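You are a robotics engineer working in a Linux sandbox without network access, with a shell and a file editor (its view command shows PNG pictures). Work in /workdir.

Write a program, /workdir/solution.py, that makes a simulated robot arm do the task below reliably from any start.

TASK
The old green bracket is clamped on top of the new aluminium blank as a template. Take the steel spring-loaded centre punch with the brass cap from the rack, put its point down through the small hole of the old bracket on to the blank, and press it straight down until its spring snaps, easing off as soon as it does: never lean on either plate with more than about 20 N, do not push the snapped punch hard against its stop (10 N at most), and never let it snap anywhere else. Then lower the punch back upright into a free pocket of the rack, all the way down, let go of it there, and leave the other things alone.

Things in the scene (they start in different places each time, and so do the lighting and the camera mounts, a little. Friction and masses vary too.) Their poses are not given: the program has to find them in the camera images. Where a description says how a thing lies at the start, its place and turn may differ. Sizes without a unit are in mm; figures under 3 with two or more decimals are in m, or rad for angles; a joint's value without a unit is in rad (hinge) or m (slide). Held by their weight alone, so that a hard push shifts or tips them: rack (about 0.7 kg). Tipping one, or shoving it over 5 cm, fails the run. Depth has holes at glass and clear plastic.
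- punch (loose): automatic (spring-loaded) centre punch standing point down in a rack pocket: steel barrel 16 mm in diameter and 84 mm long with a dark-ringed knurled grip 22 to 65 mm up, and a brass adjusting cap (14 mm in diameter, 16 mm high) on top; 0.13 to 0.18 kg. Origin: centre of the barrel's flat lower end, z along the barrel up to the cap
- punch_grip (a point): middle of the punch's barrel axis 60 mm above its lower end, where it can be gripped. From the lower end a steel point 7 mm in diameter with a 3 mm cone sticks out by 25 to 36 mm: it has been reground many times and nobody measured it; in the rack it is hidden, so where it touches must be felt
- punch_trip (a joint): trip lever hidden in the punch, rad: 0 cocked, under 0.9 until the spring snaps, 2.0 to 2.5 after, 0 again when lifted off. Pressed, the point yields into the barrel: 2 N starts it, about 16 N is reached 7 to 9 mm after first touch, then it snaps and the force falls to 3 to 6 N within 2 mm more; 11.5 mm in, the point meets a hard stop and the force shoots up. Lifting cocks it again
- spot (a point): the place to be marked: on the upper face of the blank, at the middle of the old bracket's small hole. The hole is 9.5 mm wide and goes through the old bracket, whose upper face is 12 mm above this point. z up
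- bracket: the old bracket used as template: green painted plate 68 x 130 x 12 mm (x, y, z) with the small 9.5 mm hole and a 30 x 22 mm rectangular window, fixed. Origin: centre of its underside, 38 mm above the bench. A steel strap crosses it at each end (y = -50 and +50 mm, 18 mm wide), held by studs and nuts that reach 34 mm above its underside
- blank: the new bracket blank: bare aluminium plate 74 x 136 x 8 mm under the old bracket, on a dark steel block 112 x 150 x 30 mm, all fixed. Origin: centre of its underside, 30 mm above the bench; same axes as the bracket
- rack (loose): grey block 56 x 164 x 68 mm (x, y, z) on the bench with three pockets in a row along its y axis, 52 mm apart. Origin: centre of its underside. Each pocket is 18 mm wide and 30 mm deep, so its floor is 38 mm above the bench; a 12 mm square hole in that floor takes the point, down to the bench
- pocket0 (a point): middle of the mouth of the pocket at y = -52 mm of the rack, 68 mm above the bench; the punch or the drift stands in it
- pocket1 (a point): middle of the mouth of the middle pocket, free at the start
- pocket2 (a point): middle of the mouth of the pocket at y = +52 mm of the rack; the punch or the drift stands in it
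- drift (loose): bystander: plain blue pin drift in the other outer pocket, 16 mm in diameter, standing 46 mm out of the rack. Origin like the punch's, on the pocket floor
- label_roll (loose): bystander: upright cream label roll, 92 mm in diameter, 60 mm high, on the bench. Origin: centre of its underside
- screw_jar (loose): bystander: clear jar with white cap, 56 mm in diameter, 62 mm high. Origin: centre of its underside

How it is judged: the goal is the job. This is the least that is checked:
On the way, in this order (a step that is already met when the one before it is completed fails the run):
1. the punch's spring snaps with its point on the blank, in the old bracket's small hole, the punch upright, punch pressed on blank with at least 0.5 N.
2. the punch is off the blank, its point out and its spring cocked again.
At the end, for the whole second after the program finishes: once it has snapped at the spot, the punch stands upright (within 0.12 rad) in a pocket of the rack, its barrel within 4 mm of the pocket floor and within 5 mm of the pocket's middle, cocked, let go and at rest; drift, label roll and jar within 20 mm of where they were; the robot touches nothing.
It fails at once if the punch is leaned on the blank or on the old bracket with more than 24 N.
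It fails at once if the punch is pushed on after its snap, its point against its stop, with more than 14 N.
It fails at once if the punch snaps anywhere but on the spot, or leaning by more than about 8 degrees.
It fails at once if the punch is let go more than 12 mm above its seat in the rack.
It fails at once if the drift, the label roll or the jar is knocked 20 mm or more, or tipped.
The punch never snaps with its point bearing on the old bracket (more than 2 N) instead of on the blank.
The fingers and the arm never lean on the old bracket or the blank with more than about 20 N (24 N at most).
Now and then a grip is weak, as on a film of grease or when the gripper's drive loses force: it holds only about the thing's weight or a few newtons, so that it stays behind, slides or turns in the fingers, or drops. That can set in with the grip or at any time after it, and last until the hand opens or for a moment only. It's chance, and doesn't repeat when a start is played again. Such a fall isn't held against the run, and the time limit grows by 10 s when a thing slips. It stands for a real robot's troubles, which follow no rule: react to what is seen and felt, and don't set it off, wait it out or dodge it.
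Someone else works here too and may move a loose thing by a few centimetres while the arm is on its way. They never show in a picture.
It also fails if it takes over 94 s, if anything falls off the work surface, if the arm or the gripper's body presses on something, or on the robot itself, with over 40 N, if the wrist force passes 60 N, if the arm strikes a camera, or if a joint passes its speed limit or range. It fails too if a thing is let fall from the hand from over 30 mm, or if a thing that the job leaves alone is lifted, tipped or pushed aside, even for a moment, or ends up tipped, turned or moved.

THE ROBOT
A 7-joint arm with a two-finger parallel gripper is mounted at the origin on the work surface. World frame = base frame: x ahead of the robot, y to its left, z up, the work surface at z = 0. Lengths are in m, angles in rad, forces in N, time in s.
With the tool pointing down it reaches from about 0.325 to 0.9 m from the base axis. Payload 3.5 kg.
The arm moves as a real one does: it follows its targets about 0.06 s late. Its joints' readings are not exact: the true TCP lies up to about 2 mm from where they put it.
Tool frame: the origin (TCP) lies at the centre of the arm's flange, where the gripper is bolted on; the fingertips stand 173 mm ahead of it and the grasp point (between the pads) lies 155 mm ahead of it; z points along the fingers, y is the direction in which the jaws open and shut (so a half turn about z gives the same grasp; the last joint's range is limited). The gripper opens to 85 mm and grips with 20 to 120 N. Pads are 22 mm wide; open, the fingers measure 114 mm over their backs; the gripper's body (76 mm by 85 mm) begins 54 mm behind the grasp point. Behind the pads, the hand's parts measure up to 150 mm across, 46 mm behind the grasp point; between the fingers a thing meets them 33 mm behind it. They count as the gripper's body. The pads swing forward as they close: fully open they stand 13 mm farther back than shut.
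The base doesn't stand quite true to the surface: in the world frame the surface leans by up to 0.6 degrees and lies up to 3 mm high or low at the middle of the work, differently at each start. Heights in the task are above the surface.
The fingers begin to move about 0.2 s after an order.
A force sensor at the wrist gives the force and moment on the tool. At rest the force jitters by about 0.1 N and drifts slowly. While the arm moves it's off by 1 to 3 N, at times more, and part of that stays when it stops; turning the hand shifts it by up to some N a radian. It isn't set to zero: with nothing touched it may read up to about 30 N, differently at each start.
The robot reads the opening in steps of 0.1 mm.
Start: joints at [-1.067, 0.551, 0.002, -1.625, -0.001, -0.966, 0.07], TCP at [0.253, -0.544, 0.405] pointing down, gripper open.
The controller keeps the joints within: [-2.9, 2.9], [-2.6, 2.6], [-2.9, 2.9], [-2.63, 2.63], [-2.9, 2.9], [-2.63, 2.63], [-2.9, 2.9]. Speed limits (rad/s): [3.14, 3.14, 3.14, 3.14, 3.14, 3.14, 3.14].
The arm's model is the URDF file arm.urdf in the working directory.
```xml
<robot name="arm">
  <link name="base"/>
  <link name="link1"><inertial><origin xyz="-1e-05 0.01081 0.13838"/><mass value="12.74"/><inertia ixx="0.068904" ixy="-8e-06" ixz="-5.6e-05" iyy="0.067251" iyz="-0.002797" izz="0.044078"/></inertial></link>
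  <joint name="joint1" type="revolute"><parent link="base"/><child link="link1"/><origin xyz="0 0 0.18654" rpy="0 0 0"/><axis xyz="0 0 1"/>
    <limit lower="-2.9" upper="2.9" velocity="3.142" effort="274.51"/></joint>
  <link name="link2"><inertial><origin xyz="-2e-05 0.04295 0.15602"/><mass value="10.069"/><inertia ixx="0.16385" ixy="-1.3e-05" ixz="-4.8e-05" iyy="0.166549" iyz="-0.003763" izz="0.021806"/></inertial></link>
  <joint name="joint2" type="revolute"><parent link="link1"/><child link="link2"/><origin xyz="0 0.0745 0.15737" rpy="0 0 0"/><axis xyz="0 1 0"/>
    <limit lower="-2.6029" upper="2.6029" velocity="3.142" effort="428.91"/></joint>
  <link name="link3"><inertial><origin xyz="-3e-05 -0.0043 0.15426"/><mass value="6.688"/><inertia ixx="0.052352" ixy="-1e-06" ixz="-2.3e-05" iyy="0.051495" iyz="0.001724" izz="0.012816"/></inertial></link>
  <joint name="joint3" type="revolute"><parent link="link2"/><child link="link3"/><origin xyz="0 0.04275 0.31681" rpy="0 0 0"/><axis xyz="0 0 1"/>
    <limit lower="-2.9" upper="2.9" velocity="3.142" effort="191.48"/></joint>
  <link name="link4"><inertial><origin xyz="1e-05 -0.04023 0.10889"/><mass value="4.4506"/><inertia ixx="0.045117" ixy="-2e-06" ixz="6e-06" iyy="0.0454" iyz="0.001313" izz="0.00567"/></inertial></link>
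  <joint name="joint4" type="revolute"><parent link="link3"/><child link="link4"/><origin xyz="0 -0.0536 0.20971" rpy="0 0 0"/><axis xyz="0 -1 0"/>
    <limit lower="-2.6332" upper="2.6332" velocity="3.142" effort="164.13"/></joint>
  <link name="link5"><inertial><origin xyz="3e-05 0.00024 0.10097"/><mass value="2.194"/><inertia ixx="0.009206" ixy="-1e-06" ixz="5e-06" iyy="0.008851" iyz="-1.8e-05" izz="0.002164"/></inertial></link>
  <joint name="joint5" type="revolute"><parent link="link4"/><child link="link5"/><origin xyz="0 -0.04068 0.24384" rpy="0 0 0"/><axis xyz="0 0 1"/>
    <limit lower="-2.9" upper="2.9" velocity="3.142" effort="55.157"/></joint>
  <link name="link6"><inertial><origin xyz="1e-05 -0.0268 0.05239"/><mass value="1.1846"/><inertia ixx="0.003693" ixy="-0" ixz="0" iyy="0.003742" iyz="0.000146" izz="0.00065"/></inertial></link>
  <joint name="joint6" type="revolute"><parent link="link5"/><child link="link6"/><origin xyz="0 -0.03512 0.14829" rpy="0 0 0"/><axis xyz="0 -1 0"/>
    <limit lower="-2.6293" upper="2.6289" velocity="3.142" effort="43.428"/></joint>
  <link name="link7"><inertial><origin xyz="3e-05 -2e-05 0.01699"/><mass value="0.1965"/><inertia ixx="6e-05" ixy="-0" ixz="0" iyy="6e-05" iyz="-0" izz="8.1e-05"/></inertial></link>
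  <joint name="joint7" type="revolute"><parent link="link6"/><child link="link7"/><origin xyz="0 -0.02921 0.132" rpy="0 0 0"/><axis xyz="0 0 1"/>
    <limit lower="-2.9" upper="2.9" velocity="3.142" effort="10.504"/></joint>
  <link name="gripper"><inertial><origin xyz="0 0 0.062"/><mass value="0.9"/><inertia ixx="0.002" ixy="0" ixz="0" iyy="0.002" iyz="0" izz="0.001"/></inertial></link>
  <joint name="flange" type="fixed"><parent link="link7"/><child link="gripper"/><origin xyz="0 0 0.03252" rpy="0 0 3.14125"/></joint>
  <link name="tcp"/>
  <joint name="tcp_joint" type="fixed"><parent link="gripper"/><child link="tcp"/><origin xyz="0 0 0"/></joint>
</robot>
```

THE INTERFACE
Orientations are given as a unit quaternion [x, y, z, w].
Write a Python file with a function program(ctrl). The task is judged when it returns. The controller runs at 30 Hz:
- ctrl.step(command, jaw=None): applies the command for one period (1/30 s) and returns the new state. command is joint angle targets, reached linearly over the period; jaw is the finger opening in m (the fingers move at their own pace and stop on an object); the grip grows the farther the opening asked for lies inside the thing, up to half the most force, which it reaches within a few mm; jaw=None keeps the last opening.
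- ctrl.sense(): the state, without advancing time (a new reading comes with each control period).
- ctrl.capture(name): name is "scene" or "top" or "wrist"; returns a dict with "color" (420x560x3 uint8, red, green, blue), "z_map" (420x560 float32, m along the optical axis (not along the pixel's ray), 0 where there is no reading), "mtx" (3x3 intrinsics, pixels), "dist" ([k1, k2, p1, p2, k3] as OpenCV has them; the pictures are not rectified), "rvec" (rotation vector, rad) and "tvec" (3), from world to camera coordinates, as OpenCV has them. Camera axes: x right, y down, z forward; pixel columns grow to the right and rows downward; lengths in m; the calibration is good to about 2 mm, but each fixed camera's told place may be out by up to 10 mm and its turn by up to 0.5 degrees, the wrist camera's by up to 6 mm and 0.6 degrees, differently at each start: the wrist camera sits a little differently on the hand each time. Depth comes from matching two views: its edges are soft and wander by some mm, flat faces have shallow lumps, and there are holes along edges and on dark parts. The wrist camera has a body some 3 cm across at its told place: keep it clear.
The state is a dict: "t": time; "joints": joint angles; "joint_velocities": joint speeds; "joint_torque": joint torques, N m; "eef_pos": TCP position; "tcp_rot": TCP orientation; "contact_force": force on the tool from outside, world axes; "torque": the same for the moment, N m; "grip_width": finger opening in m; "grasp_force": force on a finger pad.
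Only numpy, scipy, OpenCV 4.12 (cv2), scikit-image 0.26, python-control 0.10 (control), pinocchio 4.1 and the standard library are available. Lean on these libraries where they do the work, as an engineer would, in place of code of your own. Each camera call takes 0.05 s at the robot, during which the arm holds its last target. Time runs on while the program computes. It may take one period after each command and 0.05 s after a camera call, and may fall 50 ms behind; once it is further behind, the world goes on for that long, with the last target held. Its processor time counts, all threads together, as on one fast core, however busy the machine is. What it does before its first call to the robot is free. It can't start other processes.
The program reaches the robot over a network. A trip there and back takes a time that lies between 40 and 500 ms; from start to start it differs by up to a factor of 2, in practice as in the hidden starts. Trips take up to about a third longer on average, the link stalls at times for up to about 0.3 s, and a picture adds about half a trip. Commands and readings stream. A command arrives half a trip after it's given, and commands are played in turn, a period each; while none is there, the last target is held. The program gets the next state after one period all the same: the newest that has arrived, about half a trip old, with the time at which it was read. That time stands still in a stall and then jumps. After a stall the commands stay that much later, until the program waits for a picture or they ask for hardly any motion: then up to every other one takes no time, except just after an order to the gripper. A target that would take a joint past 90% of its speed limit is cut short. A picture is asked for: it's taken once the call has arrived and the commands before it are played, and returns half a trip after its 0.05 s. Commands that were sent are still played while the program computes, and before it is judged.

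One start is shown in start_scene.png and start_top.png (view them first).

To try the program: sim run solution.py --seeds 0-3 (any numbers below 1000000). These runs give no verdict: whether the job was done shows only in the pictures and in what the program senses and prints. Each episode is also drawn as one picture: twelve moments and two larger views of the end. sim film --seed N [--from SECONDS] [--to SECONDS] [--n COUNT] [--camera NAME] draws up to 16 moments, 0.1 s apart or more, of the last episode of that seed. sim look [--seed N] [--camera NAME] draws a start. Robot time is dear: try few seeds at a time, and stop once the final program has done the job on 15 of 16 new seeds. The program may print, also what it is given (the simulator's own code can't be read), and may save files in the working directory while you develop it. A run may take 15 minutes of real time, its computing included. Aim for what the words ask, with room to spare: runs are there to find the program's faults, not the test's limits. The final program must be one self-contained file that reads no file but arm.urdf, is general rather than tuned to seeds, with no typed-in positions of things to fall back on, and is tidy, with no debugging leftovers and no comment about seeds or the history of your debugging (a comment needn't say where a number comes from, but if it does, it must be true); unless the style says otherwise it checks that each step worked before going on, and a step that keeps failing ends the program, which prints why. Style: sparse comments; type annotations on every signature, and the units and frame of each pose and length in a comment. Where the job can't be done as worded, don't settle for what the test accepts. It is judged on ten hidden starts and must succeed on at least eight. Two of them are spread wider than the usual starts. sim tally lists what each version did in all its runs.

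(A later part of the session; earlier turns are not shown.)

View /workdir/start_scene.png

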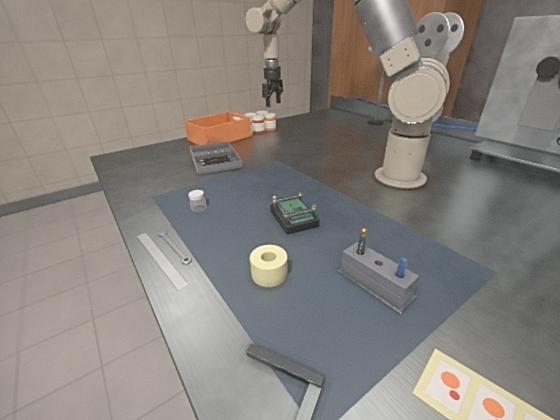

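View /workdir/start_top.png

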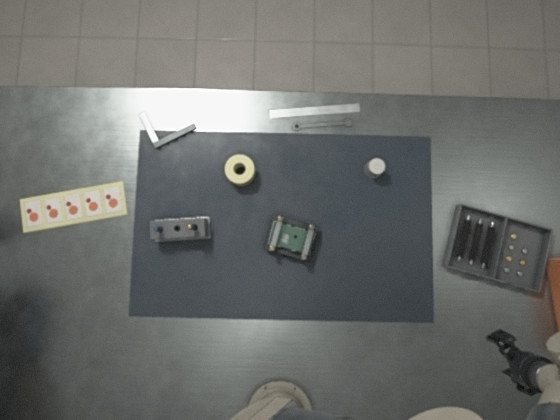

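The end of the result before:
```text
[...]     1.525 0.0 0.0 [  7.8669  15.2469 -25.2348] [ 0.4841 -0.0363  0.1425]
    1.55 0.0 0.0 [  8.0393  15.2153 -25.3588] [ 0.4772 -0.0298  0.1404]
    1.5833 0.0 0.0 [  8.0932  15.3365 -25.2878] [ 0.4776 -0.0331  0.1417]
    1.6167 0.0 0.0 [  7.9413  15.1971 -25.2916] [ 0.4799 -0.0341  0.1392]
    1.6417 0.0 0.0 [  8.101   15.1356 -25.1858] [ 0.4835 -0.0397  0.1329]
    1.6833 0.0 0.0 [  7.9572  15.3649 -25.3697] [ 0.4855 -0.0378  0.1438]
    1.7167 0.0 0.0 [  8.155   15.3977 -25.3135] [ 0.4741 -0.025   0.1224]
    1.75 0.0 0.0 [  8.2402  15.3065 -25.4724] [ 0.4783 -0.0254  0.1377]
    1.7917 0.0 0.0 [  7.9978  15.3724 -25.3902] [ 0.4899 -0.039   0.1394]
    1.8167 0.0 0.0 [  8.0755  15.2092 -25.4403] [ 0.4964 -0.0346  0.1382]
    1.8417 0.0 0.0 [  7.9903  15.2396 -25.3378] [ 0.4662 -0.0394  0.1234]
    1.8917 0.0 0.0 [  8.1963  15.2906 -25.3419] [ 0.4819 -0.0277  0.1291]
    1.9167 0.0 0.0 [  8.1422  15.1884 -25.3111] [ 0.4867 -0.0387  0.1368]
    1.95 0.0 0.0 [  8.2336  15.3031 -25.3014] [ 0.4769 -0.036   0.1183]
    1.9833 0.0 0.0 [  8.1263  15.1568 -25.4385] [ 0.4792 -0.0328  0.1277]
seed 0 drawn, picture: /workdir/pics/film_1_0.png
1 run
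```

```bash
cd /workdir; cat > dev/v0.py <<'E'
import pickle,numpy as np,cv2
d=pickle.load(open('dev/e0.pkl','rb'))
def cloud(c):
    h,w=c['z_map'].shape
    uv=np.stack(np.meshgrid(np.arange(w),np.arange(h)),-1).reshape(-1,1,2).astype(np.float32)
    n=cv2.undistortPoints(uv,c['mtx'],np.array(c['dist'])).reshape(h,w,2)
    P=np.dstack([n,np.ones((h,w))])*c['z_map'][...,None]
    R=cv2.Rodrigues(np.array(c['rvec']))[0]
    return (P-c['tvec'])@R
o=[]
for n in('top','scene'):
    c=d[n];P=cloud(c)
    z=cv2.applyColorMap(np.clip((P[...,2]+.02)/.16*255,0,255).astype(np.uint8),cv2.COLORMAP_JET);z[c['z_map']==0]=0
    o.append(np.hstack([cv2.resize(x[130:330,130:440],None,fx=2.5,fy=2.5,interpolation=cv2.INTER_NEAREST) for x in(c['color'][...,::-1],z)]))
cv2.imwrite('/tmp/a.png',np.vstack(o))
E
python dev/v0.py
```

View /tmp/a.png

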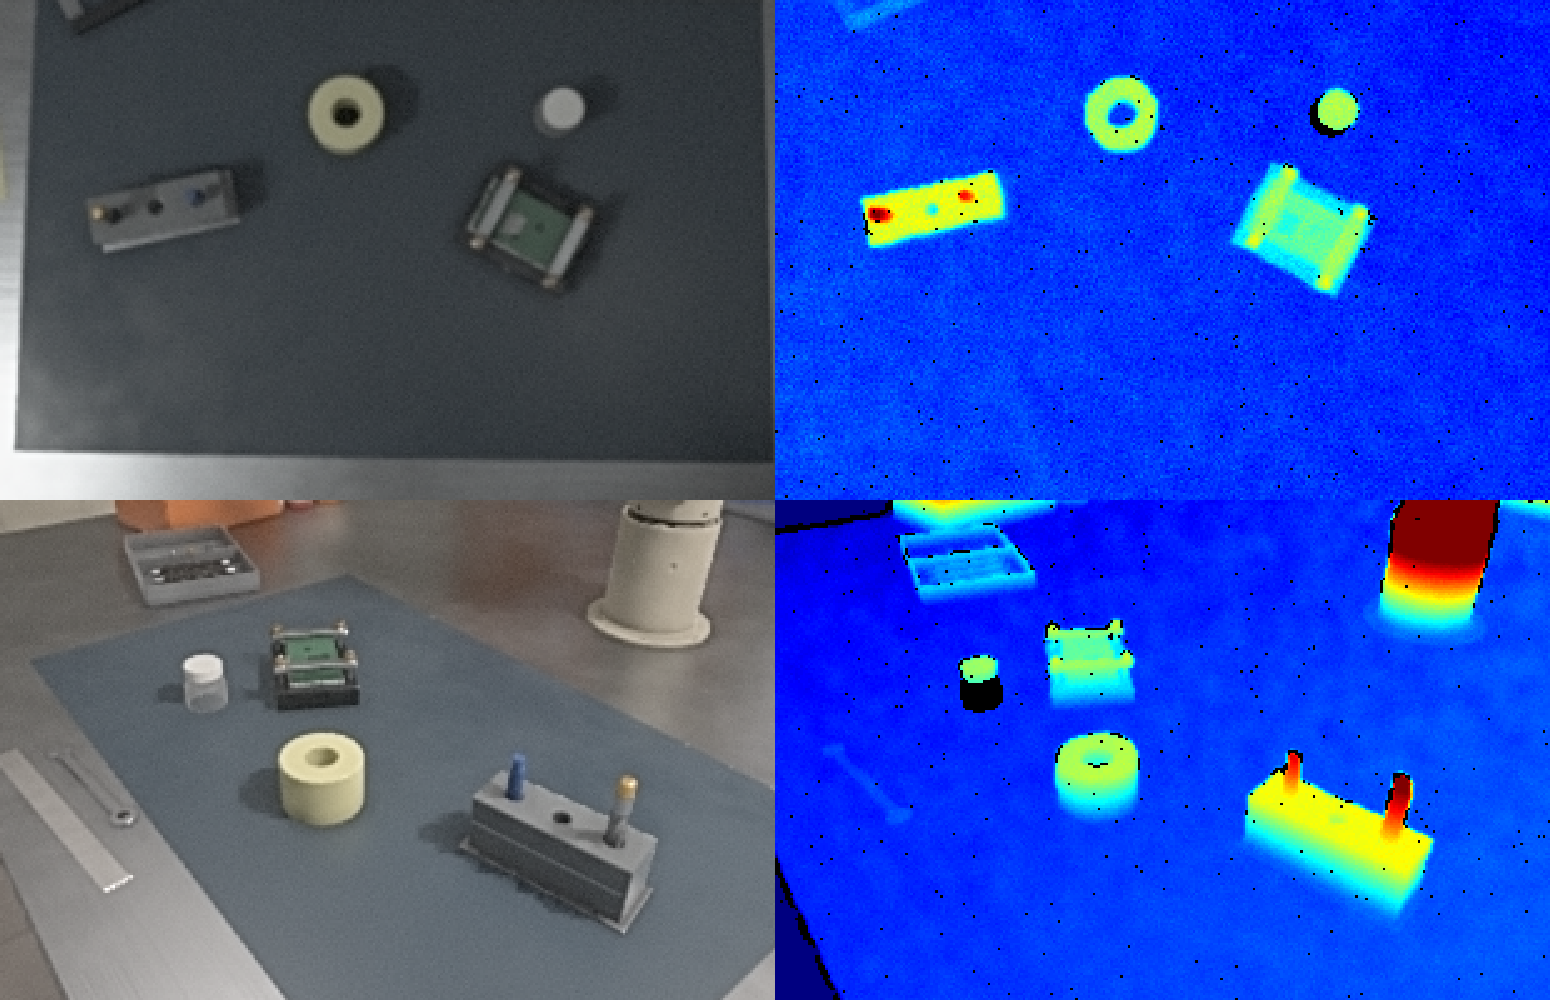

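```bash
cd /workdir; cat > dev/base.py <<'E'
import numpy as np, cv2, pickle, pinocchio as pin
from scipy.spatial.transform import Rotation as Rot
from scipy import ndimage as ndi
np.set_printoptions(precision=4,suppress=True,linewidth=200)
M=pin.buildModelFromUrdf('arm.urdf');D=M.createData();F=M.getFrameId('tcp')
def fk(q):
    pin.framesForwardKinematics(M,D,q);return D.oMf[F].translation.copy(),D.oMf[F].rotation.copy()
def ik(p,R,q):
    q=q.copy()
    for i in range(100):
        a,b=fk(q);e=np.r_[p-a,pin.log3(R@b.T)]
        if np.abs(e).max()<1e-6:break
        J=pin.computeFrameJacobian(M,D,q,F,pin.LOCAL_WORLD_ALIGNED).copy();J[:,2]=0
        d=J.T@np.linalg.solve(J@J.T+1e-6*np.eye(6),e);q+=d*min(1,.3/np.abs(d).max())
    return q
def down(y): return Rot.from_euler('xz',[np.pi,y]).as_matrix()
def cloud(c):
    h,w=c['z_map'].shape
    uv=np.stack(np.meshgrid(np.arange(w),np.arange(h)),-1).reshape(-1,1,2).astype(np.float32)
    n=cv2.undistortPoints(uv,c['mtx'],np.array(c['dist'])).reshape(h,w,2)
    P=np.dstack([n,np.ones((h,w))])*c['z_map'][...,None]
    R=cv2.Rodrigues(np.array(c['rvec']))[0]
    return (P-c['tvec'])@R
E
cat dev/base.py > dev/e1.py; cat >> dev/e1.py <<'E'
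def program(ctrl):
    s=ctrl.sense();q=np.array(s['joints']);log=[];pics=[]
    def cap(n):
        c=ctrl.capture(n);c['s']=ctrl.sense();c['n']=n;c['q']=q.copy();pics.append(c);return c
    def go(p,y,jaw=None):
        nonlocal q
        g=ik(np.array(p),down(y),q);n=int(30*max(.9,np.abs(g-q).max()/1.1));q0=q
        for i in range(1,n+16):
            u=min(1,i/n);q=q0+(g-q0)*(10*u**3-15*u**4+6*u**5);s=ctrl.step(q,jaw);log.append((q,s))
        print(round(s['t'],2),'err',1e3*(s['eef_pos']-p),1e3*(s['joints']-q),s['contact_force'])
    c=cap('top');cap('scene');P=cloud(c)
    ok=(c['z_map']>0)&(P[...,0]>.25)&(P[...,0]<.9)&(abs(P[...,1])<.48)
    h=P[...,2]-np.median(P[ok][:,2])
    hsv=cv2.cvtColor(cv2.blur(c['color'],(3,3)),cv2.COLOR_RGB2HSV)
    g=ok&(h>.035)&(h<.065)&(hsv[...,0]>55)&(hsv[...,0]<90)&(hsv[...,1]>50)
    b=np.median(P[g],0);pu=np.median(P[ok&(h>.118)&(h<.15)],0);print(b,pu)
    az=np.arctan2(b[1],b[0])
    for z,y in((.37,-1.5),(.30,-1.5),(.30,0),(.30,1.5),(.26,1.5)):
        go([b[0],b[1],z],az+y);cap('wrist')
    az=np.arctan2(pu[1],pu[0])
    go([b[0],b[1],.38],az+1.5)
    for z,y in((.38,1.5),(.335,1.5),(.335,0),(.335,-1.5)):
        go([pu[0],pu[1],z],az+y);cap('wrist')
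    pickle.dump((pics,log),open('dev/e1_%d.pkl'%int(b[0]*1e4),'wb'))
E
sim run dev/e1.py --seeds 0-2; ls dev
```

```text
seed 0: ran (19.55 s)
  peaks (forces smoothed over 0.04 s; joint_speed as a share of its limit): {'wrist_N': 4.71, 'joint_speed': 0.67}
  printed:
    [ 0.5716 -0.1772  0.0494] [0.5789 0.3412 0.1375]
    2.14 err [-0.3753 -0.4436 -0.1447] [-1.1629 -0.1029  0.3104 -0.5542  0.207  -0.1026  0.0092] [  9.494   14.6229 -25.6281]
    3.74 err [ 0.1384 -0.0159  0.2361] [ 0.0917 -0.2814 -0.0457  0.2158 -0.143   0.1418  0.0005] [  9.0852  14.2782 -25.3505]
    5.78 err [0.0497 0.0093 0.1746] [ 0.0935 -0.2683 -0.0418  0.0159 -0.1382  0.1337  0.0122] [  5.5909  14.7158 -25.2958]
    7.78 err [0.0406 0.0098 0.0338] [ 0.0916 -0.0311 -0.0425  0.0185 -0.139   0.1362 -0.0681] [  5.1141  10.7868 -25.7325]
    9.37 err [ 0.0727  0.1021 -0.0355] [ 0.0838  0.0689  0.0702  0.1045  0.3071  0.0464 -0.0098] [  4.8807  10.6704 -25.314 ]
    10.97 err [-0.2018 -0.172  -0.2129] [ 0.1114  0.2655 -0.5003 -0.3623 -0.3074  0.1857  0.0218] [  6.7863   9.7189 -25.2342]
    12.37 err [ 2.0144 -3.5115  0.1329] [-5.0867  0.1329 -1.3782  0.3119  0.3809 -0.0794 -0.0346] [  6.7961   9.8229 -25.4329]
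    13.97 err [ 0.0006  0.1434 -0.0918] [ 0.0679  0.1713  0.1852  0.1109 -0.1495  0.0484 -0.0003] [  6.5572   9.6061 -25.1288]
    16.01 err [-0.0476  0.1182 -0.0212] [ 0.074  -0.0014  0.1901 -0.0309 -0.1511  0.0478  0.0617] [  4.5574  12.6742 -25.3843]
    18.03 err [-0.0522  0.1187 -0.0278] [ 0.0818  0.0065  0.1824 -0.0359 -0.1389  0.0453  0.0525] [  7.0159  15.3418 -25.5747]
seed 1: ran (18.98 s, 0.1 s of it while the program computed)
  peaks (forces smoothed over 0.04 s; joint_speed as a share of its limit): {'wrist_N': 2.72, 'joint_speed': 0.67}
  printed:
    [ 0.643  -0.1046  0.0369] [0.604  0.1524 0.122 ]
    2.1 err [-0.2617 -1.1046 -0.2872] [-1.8983  0.2548  0.1936 -0.3015  0.098   0.1002  0.0299] [  1.6011 -14.3985  -6.3369]
    3.62 err [0.1251 0.0531 0.1744] [ 0.0792 -0.1843  0.0605  0.1874 -0.1392  0.0889 -0.0025] [  1.6824 -14.3133  -6.7081]
    5.59 err [ 0.0208 -0.028   0.1425] [ 0.0914 -0.1795 -0.1374  0.0157 -0.135   0.092   0.0152] [  3.3783 -12.1941  -6.3051]
    7.55 err [ 0.0203 -0.0255  0.1396] [ 0.0927 -0.1765 -0.1347  0.0141 -0.1325  0.0908 -0.0664] [  1.3935 -10.8617  -6.584 ]
    9.07 err [ 0.0432  0.0513 -0.025 ] [ 0.0841  0.0737 -0.0382  0.0982  0.1781  0.0558 -0.0084] [  1.2213 -10.6905  -6.4637]
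    10.6 err [-0.1347 -0.0945 -0.3913] [ 0.1035  0.4872 -0.3103 -0.3428 -0.1598  0.1073  0.0012] [  1.02   -10.8124  -6.5485]
    12.01 err [ 0.3272 -1.2636  0.0737] [-2.2429 -0.1023  0.0606  0.1247  0.462  -0.1234 -0.0051] [  0.8546 -11.1868  -6.7631]
    13.53 err [0.0567 0.0143 0.0057] [ 0.0876  0.0658 -0.0754  0.1047 -0.1707  0.0806 -0.0002] [  0.7394 -10.789   -6.4434]
    15.48 err [ 0.0045 -0.0201  0.0068] [ 0.0712 -0.0002 -0.0876 -0.0342 -0.1705  0.0806  0.0609] [  3.0982 -12.0667  -6.4842]
    17.46 err [ 0.0016 -0.0197  0.0036] [ 0.0696  0.0008 -0.0826 -0.0418 -0.1721  0.0801  0.0516] [  2.2961 -14.2792  -6.4142]
seed 2: ran (19.14 s, 0.05 s of it while the program computed)
  peaks (forces smoothed over 0.04 s; joint_speed as a share of its limit): {'wrist_N': 4.31, 'joint_speed': 0.7}
  printed:
    [ 0.4092 -0.2881  0.048 ] [0.4622 0.203  0.1368]
    2.21 err [0.1684 0.0413 0.1137] [-0.1452 -0.1664  0.4013  0.2394  0.154  -0.1384  0.0133] [ -1.1979  -5.8889 -21.8007]
    3.73 err [ 0.0514 -0.1824  0.2772] [-0.2168 -0.4478 -0.0296  0.2166 -0.108   0.1099 -0.0006] [ -0.8541  -6.2898 -21.4493]
    5.68 err [-0.0256 -0.1258  0.2339] [-0.2031 -0.4477 -0.0252  0.0218 -0.1038  0.1066  0.028 ] [ -0.6586  -5.2903 -21.5057]
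    7.67 err [-0.041  -0.0155 -0.0352] [-0.0331  0.0403 -0.0196 -0.0936 -0.1043  0.1125 -0.0604] [ -1.4444  -4.4504 -21.5167]
    9.19 err [ 0.0667 -0.0154  0.0241] [ 0.0778  0.0034 -0.0507  0.1218  0.0583  0.0618 -0.0058] [ -0.8194  -4.7751 -21.7768]
    10.75 err [-0.4212 -0.1297 -0.2557] [ 0.1918  0.3436 -0.8867 -0.5622 -0.2852  0.2745  0.0445] [ -1.4048  -4.7682 -21.9324]
    12.15 err [ 0.7009 -1.713  -0.1686] [-3.5553  0.3345 -0.2252  0.0111  0.4029 -0.088  -0.0345] [ -1.4779  -4.826  -21.6841]
    13.69 err [0.0673 0.0582 0.0413] [ 0.11    0.0141 -0.0619  0.1629 -0.0843  0.0634 -0.0022] [ -1.8043  -5.016  -21.5345]
    15.65 err [0.0027 0.0144 0.0074] [ 0.1033  0.004  -0.0696  0.0023 -0.0881  0.0555  0.0591] [ -0.8791  -4.6151 -21.6525]
    17.62 err [0.0009 0.0128 0.0069] [ 0.1016  0.003  -0.07   -0.0013 -0.0831  0.054   0.0539] [ -0.5176  -5.6108 -21.7826]
seed 0 drawn, picture: /workdir/pics/film_4_0.png
seed 1 drawn, picture: /workdir/pics/film_4_1.png
seed 2 drawn, picture: /workdir/pics/film_4_2.png
3 run
base.py
e0.pkl
e0.py
e1.py
e1_4091.pkl
e1_5716.pkl
e1_6429.pkl
v0.py
```

```bash
cd /workdir; cat > dev/v1.py <<'E'
import sys;sys.path.insert(0,'dev')
from base import *
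pics,log=pickle.load(open('dev/e1_5716.pkl','rb'))
o=[]
for i in (2,4,6,7,9,10):
    c=pics[i];P=cloud(c)
    z=cv2.applyColorMap(np.clip((P[...,2]+.02)/.18*255,0,255).astype(np.uint8),cv2.COLORMAP_JET);z[c['z_map']==0]=0
    o.append(np.vstack([c['color'][...,::-1],z]))
cv2.imwrite('/tmp/a.png',np.hstack(o[:3]));cv2.imwrite('/tmp/b.png',np.hstack(o[3:]))
for c in pics[2:]:
    Rc=cv2.Rodrigues(np.array(c['rvec']))[0]; p=-Rc.T@np.array(c['tvec']);s=c['s']
    a,Rt=fk(s['joints']);print(1e3*(a-s['eef_pos']),1e3*Rt.T@(p-a),Rot.from_matrix(Rt.T@Rc.T).as_rotvec())
for q,s in log[:130:2]: print(round(s['t'],3),1e3*(s['joints']-q).round(4),s['contact_force'].round(1))
E
python dev/v1.py
```

View /tmp/a.png

View /tmp/b.png

```text
[0. 0. 0.] [68.9346 20.1186 30.3786] [-0.2132 -0.2126  1.5602]
[0. 0. 0.] [68.9791 20.0638 30.3495] [-0.213  -0.2126  1.5602]
[0. 0. 0.] [68.9768 20.0636 30.3442] [-0.213  -0.2126  1.5602]
[0. 0. 0.] [68.9744 20.0761 30.3386] [-0.2131 -0.2126  1.5602]
[-0.  0.  0.] [68.9831 20.0622 30.3534] [-0.213  -0.2126  1.5602]
[0. 0. 0.] [68.8024 20.0899 30.2991] [-0.2131 -0.2127  1.5606]
[0. 0. 0.] [68.994  20.0566 30.3913] [-0.213  -0.2127  1.5602]
[ 0. -0. -0.] [68.974  20.0639 30.357 ] [-0.2131 -0.2127  1.5602]
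[-0.  0.  0.] [68.958  20.0542 30.35  ] [-0.2131 -0.2127  1.5602]
0.35 [-0.1 -0.   0.   0.   0.  -0.  -0.2] [  7.8  15.3 -25.1]
0.408 [-3.1 -0.1  0.   0.1  0.  -0.3 -5.6] [  7.6  14.9 -25.1]
0.475 [-13.3  -0.8   0.2  -1.3  -0.   -1.  -23.8] [  8.5  14.1 -25.2]
0.533 [-32.7  -1.3  -0.2  -3.2   0.   -3.3 -55.4] [  6.5  15.7 -26.7]
0.608 [-56.   -2.8  -0.7  -1.5  -0.1  -5.7 -92.9] [  5.2  14.7 -25.3]
0.667 [ -84.1   -4.8   -0.2    0.4    0.1   -8.3 -145.2] [  6.7  15.1 -24.3]
0.717 [-122.8   -6.6    0.1    2.7    0.4  -11.7 -214.4] [  6.4  13.8 -25.4]
0.8 [-145.7   -7.4   -1.8    4.1   -0.   -13.6 -247.6] [  4.2  13.7 -26.4]
0.875 [-160.6   -8.     1.     4.9    1.3  -15.  -283.6] [  9.6  15.1 -27. ]
0.942 [-182.2   -8.7   -1.3    5.8    0.3  -16.8 -314.4] [  4.2  10.8 -26.8]
1.0 [-199.6   -9.3   -0.5    6.8    1.   -18.3 -347.5] [  8.3  13.9 -26.9]
1.058 [-208.7   -9.6    0.6    7.4    1.5  -19.  -369.1] [  9.2  16.4 -25.2]
1.133 [-193.1   -9.     0.3    6.9    1.6  -17.8 -342.7] [ 10.2  15.2 -25.8]
1.208 [-168.7   -7.8    1.     5.9    2.   -15.6 -302.9] [ 12.1  17.3 -26.3]
1.275 [-148.2   -7.1    1.5    5.1    2.2  -13.9 -269.3] [  8.7  14.9 -25.6]
1.342 [-123.    -6.1    1.9    3.9    2.4  -11.8 -226.8] [  8.9  16.7 -28.4]
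1.408 [ -94.5   -5.     2.3    2.6    2.6   -9.5 -178.3] [  9.6  17.6 -26.7]
1.483 [ -59.8   -3.6    2.6    1.     2.7   -6.5 -118.2] [ 11.   16.7 -24.5]
1.542 [-37.8  -2.8   2.6   0.    2.7  -4.6 -79.7] [  9.4  17.5 -25.5]
1.608 [-15.4  -1.9   2.5  -1.    2.7  -2.7 -39.7] [ 10.   17.6 -24.6]
1.675 [ -1.5  -1.3   2.4  -1.6   2.7  -1.4 -13.9] [  9.6  15.3 -25.6]
1.742 [ 3.1 -1.   2.2 -1.7  1.9 -0.8 -2.9] [  9.8  15.4 -25.4]
1.808 [ 1.7 -0.8  1.4 -1.7  0.9 -0.5 -0.4] [  9.3  14.3 -25.8]
1.883 [ 0.  -0.5  0.8 -1.7  0.5 -0.5 -0. ] [  9.7  14.1 -25.6]
1.942 [-0.6 -0.4  0.6 -1.7  0.5 -0.3  0. ] [  9.8  14.3 -25.7]
2.0 [-1.  -0.2  0.5 -1.3  0.4 -0.2  0. ] [  9.6  14.3 -25.5]
2.075 [-1.1 -0.2  0.4 -0.8  0.3 -0.1  0. ] [  9.6  14.4 -25.8]
2.142 [-1.2 -0.1  0.3 -0.6  0.2 -0.1  0. ] [  9.5  14.6 -25.6]
2.4 [-1.2 -0.3  0.1  0.   0.1 -0.6  0. ] [  9.4  14.6 -25.8]
2.475 [-1.2 -2.4  0.1  1.3  0.1 -3.7 -0. ] [  9.4  14.5 -25.8]
2.55 [ -1.2  -6.8  -0.    4.    0.1 -10.3  -0. ] [  9.2  14.5 -25.6]
2.608 [ -1.1 -13.1  -0.1   8.4   0.  -19.   -0.1] [  9.5  14.2 -25.3]
2.683 [ -1.1 -18.9  -0.1  12.    0.  -27.4  -0.1] [  9.3  14.4 -25.3]
2.742 [ -1.1 -24.7  -0.1  15.    0.1 -36.1  -0.1] [  9.9  15.2 -25.8]
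2.808 [ -1.1 -27.   -0.   16.1   0.2 -40.8  -0.2] [  9.8  14.2 -25.3]
2.867 [ -1.2 -28.7   0.1  17.2   0.4 -46.3  -0.2] [  9.3  13.6 -25.2]
2.95 [ -1.1 -24.6  -0.   15.    0.1 -39.7  -0.2] [ 10.3  14.3 -24.2]
3.008 [ -0.9 -21.7   0.2  13.6   0.1 -36.4  -0.2] [  8.   12.7 -25.3]
3.083 [ -0.7 -14.1   0.2   9.2   0.2 -26.   -0.1] [ 10.2  15.5 -25.1]
3.142 [ -0.6  -8.8   0.2   6.2   0.2 -18.3  -0.1] [  9.4  14.1 -25.8]
3.208 [-0.4 -3.   0.3  2.9  0.2 -9.1 -0. ] [  9.1  13.7 -26. ]
3.275 [-0.2  0.4  0.2  0.7  0.1 -2.9 -0. ] [  9.5  14.3 -25.4]
3.342 [-0.1  1.   0.2  0.1 -0.1 -0.4 -0. ] [  9.3  14.1 -25.7]
3.4 [ 0.   0.5  0.1  0.3 -0.2  0.1 -0. ] [  9.3  14.1 -25. ]
3.475 [ 0.1  0.1  0.   0.1 -0.1  0.1  0. ] [  9.1  14.4 -25.4]
3.533 [ 0.1 -0.2 -0.   0.3 -0.2  0.2  0. ] [  9.5  14.4 -25.4]
3.617 [ 0.1 -0.3 -0.   0.2 -0.1  0.1  0. ] [  9.1  14.5 -25.4]
3.675 [ 0.1 -0.3 -0.   0.2 -0.1  0.1  0. ] [  9.1  14.5 -25.4]
3.742 [ 0.1 -0.3 -0.   0.2 -0.1  0.1  0. ] [  9.1  14.3 -25.4]
4.008 [ 0.1 -0.3 -0.   0.2 -0.1  0.1  1.7] [  9.2  14.5 -25.4]
4.075 [ 0.1 -0.3 -0.1  0.1 -0.1  0.1 12.8] [  9.1  14.4 -25.2]
4.133 [ 0.1 -0.3 -0.   0.  -0.1  0.1 37.8] [  9.3  13.7 -25.3]
4.2 [ 0.1 -0.3 -0.   0.  -0.1  0.1 75.6] [  9.5  14.2 -25.1]
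4.275 [  0.1  -0.3  -0.    0.   -0.1   0.1 118.3] [  9.7  14.2 -24.9]
4.325 [  0.1  -0.3  -0.    0.   -0.1   0.1 176.8] [  8.7  14.5 -25.5]
4.408 [  0.1  -0.3  -0.    0.   -0.1   0.1 207.1] [  8.2  15.5 -25.2]
4.458 [  0.1  -0.3  -0.    0.   -0.1   0.1 268.1] [  9.9  15.3 -26.2]
4.525 [  0.1  -0.3  -0.    0.   -0.1   0.1 301.9] [  9.3  15.9 -25.9]
4.608 [  0.1  -0.3  -0.    0.   -0.1   0.1 293.2] [  8.8  15.5 -25.2]
4.667 [  0.1  -0.3  -0.    0.   -0.1   0.1 317.8] [  8.2  13.7 -26.1]
4.742 [  0.1  -0.3  -0.    0.   -0.1   0.1 296.7] [  8.   14.1 -24.8]
4.8 [  0.1  -0.3  -0.    0.   -0.1   0.1 298.1] [  6.6  14.5 -26.1]
4.875 [  0.1  -0.3  -0.    0.   -0.1   0.1 254.4] [  6.9  14.1 -25.5]
4.925 [  0.1  -0.3  -0.    0.   -0.1   0.1 248.9] [  7.   15.4 -24.6]
5.0 [  0.1  -0.3  -0.    0.   -0.1   0.1 189.9] [  7.1  14.2 -25.4]
```

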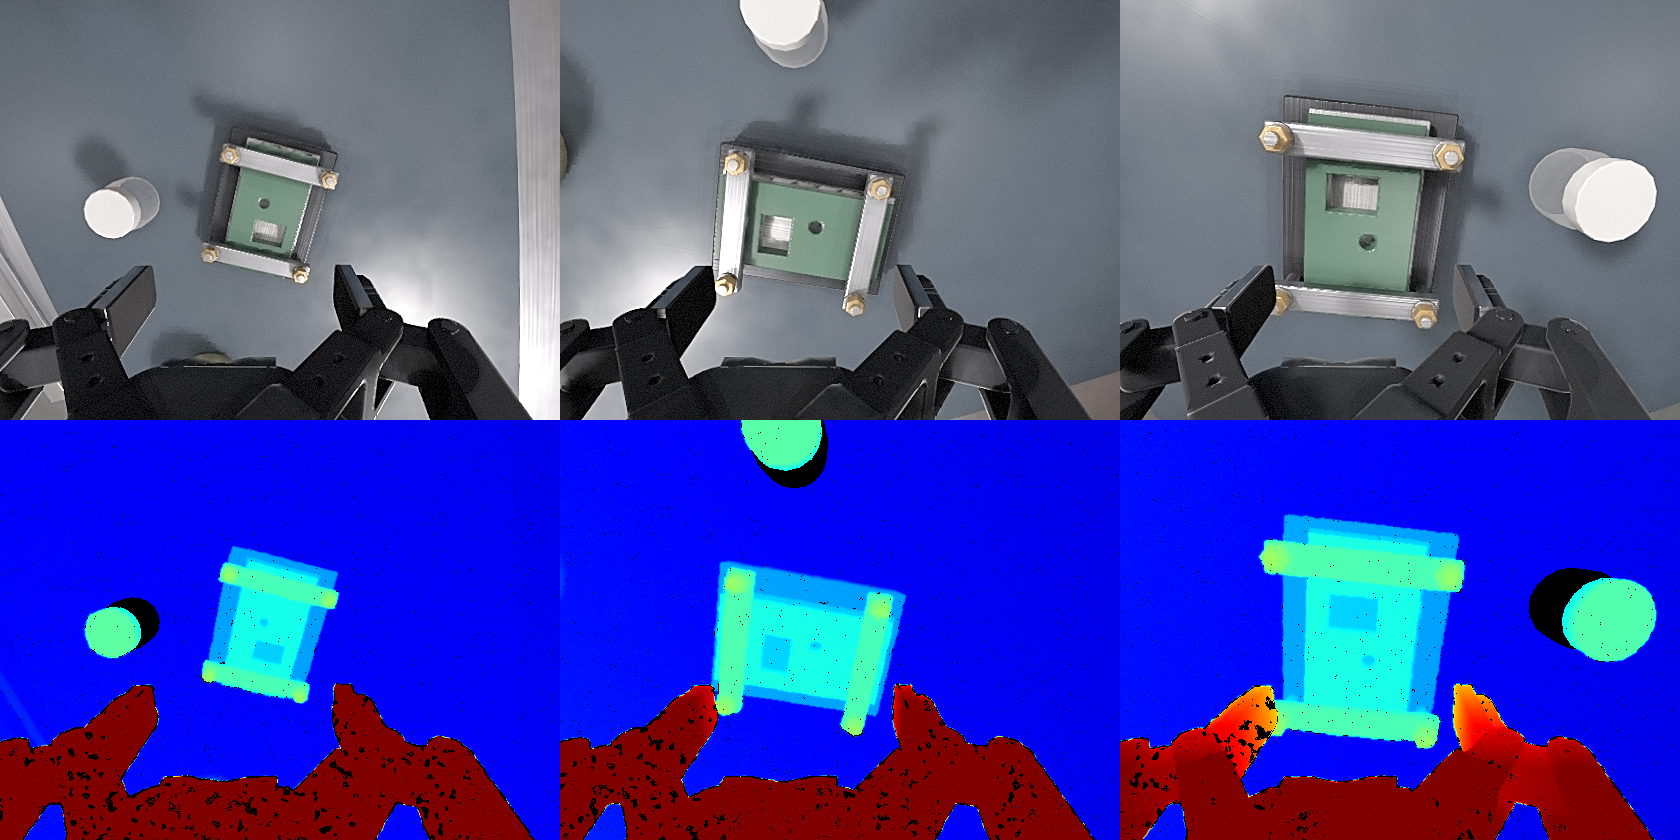

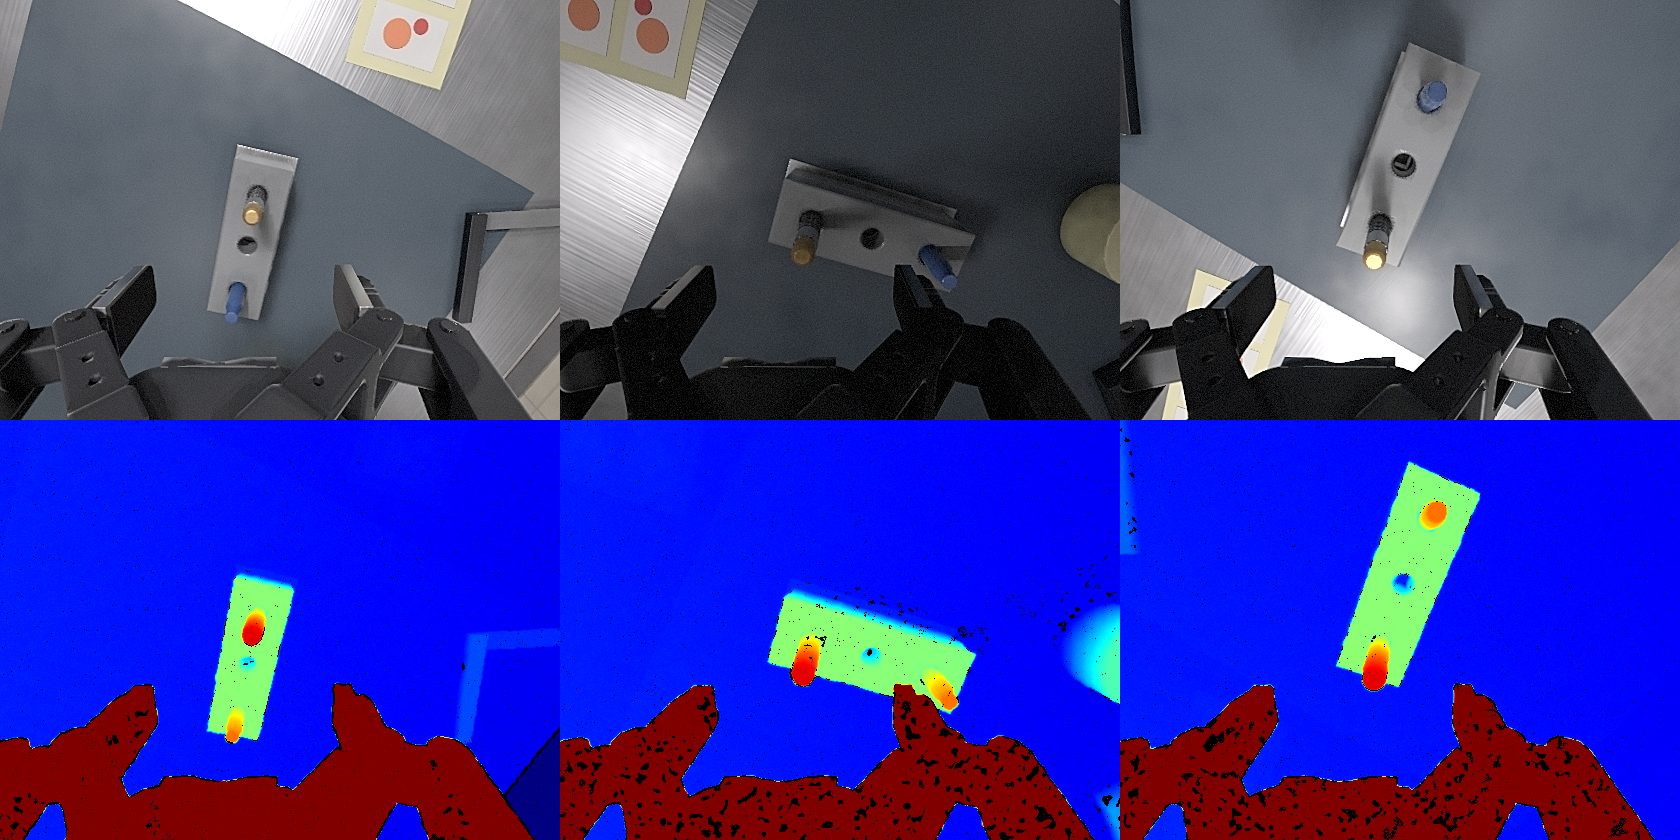

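```bash
cd /workdir; cat > dev/v1.py <<'E'
import sys,glob;sys.path.insert(0,'dev')
from base import *
rows=[];r2=[]
for f in sorted(glob.glob('dev/e1_*.pkl')):
    pics,log=pickle.load(open(f,'rb'))
    rows.append(np.hstack([cv2.resize(c['color'][170:290,190:310,::-1],None,fx=3,fy=3,interpolation=cv2.INTER_NEAREST) for c in pics[2:7]]))
    r2.append(np.hstack([cv2.resize(c['color'][150:300,180:330,::-1],None,fx=3,fy=3,interpolation=cv2.INTER_NEAREST) for c in pics[7:]]))
    for c in pics[2:]:
        P=cloud(c);ok=(c['z_map']>0)&(abs(P[...,2])<.015);p=P[ok]
        for i in range(3):
            A=np.c_[p[:,:2]-[.55,0],np.ones(len(p))];k=np.linalg.lstsq(A,p[:,2])[0];r=p[:,2]-A@k;p=p[abs(r)<2.5*r.std()]
        h=P[...,2]-(P[...,:2]-[.55,0])@k[:2]-k[2]
        print(k*1e3,r.std()*1e3,[np.median(h[abs(h-x)<.003])*1e3 for x in(.05,.068)])
cv2.imwrite('/tmp/a.png',np.vstack(rows));cv2.imwrite('/tmp/b.png',np.vstack(r2))
E
python dev/v1.py
```

View /tmp/a.png

View /tmp/b.png

```text
[-4.1149  9.4977 -1.9828] 0.8159923447898262 [np.float64(49.5541696978346), np.float64(67.73155234001567)]
[-3.6169  9.7134 -1.7348] 0.7322911475249101 [np.float64(49.52816385411086), np.float64(67.62233132002538)]
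[-2.0775  4.6465 -2.8963] 0.7193155997736717 [np.float64(49.432093255920094), np.float64(67.5810349005447)]
[ 4.4679  6.1391 -1.5297] 0.7487068165032006 [np.float64(49.45485404145832), np.float64(67.54662639260779)]
[ 4.5137  6.4029 -1.3841] 0.700866100581901 [np.float64(49.43123880500519), np.float64(67.58589788114239)]
[ 4.7736  7.3424 -1.6124] 0.7890801441987745 [np.float64(50.66979131523645), np.float64(67.36372482892475)]
[ 4.7623  7.4649 -1.5613] 0.7448622753034299 [np.float64(49.94316965870091), np.float64(67.3589280038547)]
[ 2.6005  0.5596 -0.2178] 0.7215036398107052 [np.float64(50.07620081870411), np.float64(67.20030836442074)]
[-3.0778  1.8159 -1.0781] 0.731333635419495 [np.float64(50.32325574919269), np.float64(67.28260006192994)]
[5.509  4.5425 2.6644] 0.7603825671982198 [np.float64(49.54429619144017), np.float64(67.7827357865458)]
[5.1112 5.0794 3.1822] 0.6709752226372997 [np.float64(49.47974240781514), np.float64(67.65597621030308)]
[-2.2409 13.836   4.9084] 0.6718853111510539 [np.float64(49.47509509678886), np.float64(67.65670070687646)]
[-11.5554   7.1812   3.9427] 0.6767150459042235 [np.float64(49.49496021390989), np.float64(67.74569458579619)]
[-11.5736   7.0547   4.1406] 0.644604859265557 [np.float64(49.499817634689386), np.float64(67.61481747852189)]
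[-9.5461 -2.8877  5.8606] 0.8006873137073416 [np.float64(49.995076353443096), np.float64(67.57922997931867)]
[-9.5507 -2.794   6.1065] 0.7609354215058108 [np.float64(49.830435359017606), np.float64(67.5390227517253)]
[-6.9625  8.6849  2.0718] 0.7586817124553806 [np.float64(50.08720409187969), np.float64(67.5342145580663)]
[4.4425 7.8482 2.0207] 0.7320941346270254 [np.float64(50.12618467169023), np.float64(67.5243742228064)]
[-9.2937  0.2457  1.6392] 0.7577535072082358 [np.float64(49.31356218100931), np.float64(67.45792780526087)]
[-9.1258  0.6077  1.7446] 0.6840592133394947 [np.float64(49.280323225258655), np.float64(67.45533372424657)]
[-13.2355   1.4462   2.2083] 0.6776926198756534 [np.float64(49.27069097947056), np.float64(67.39864197530063)]
[-14.8543  -2.4807   1.8237] 0.7174020153937831 [np.float64(49.324538863502724), np.float64(67.52107966001812)]
[-14.5155  -2.569    1.8493] 0.669491310425286 [np.float64(49.29826221325154), np.float64(67.38636930652773)]
[-13.4585  -4.8303   2.3408] 0.7751121062904897 [np.float64(49.95025931711469), np.float64(67.20807806511475)]
[-13.3358  -4.532    2.3449] 0.7284168513646446 [np.float64(50.42460160483665), np.float64(67.17628882328412)]
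[-13.4728  -0.823    1.8738] 0.710576030683279 [np.float64(49.311974541667844), np.float64(67.10732471662554)]
[-8.8758 -0.1637  1.5341] 0.72148846171883 [np.float64(50.02197344389988), np.float64(67.18981952276839)]
```

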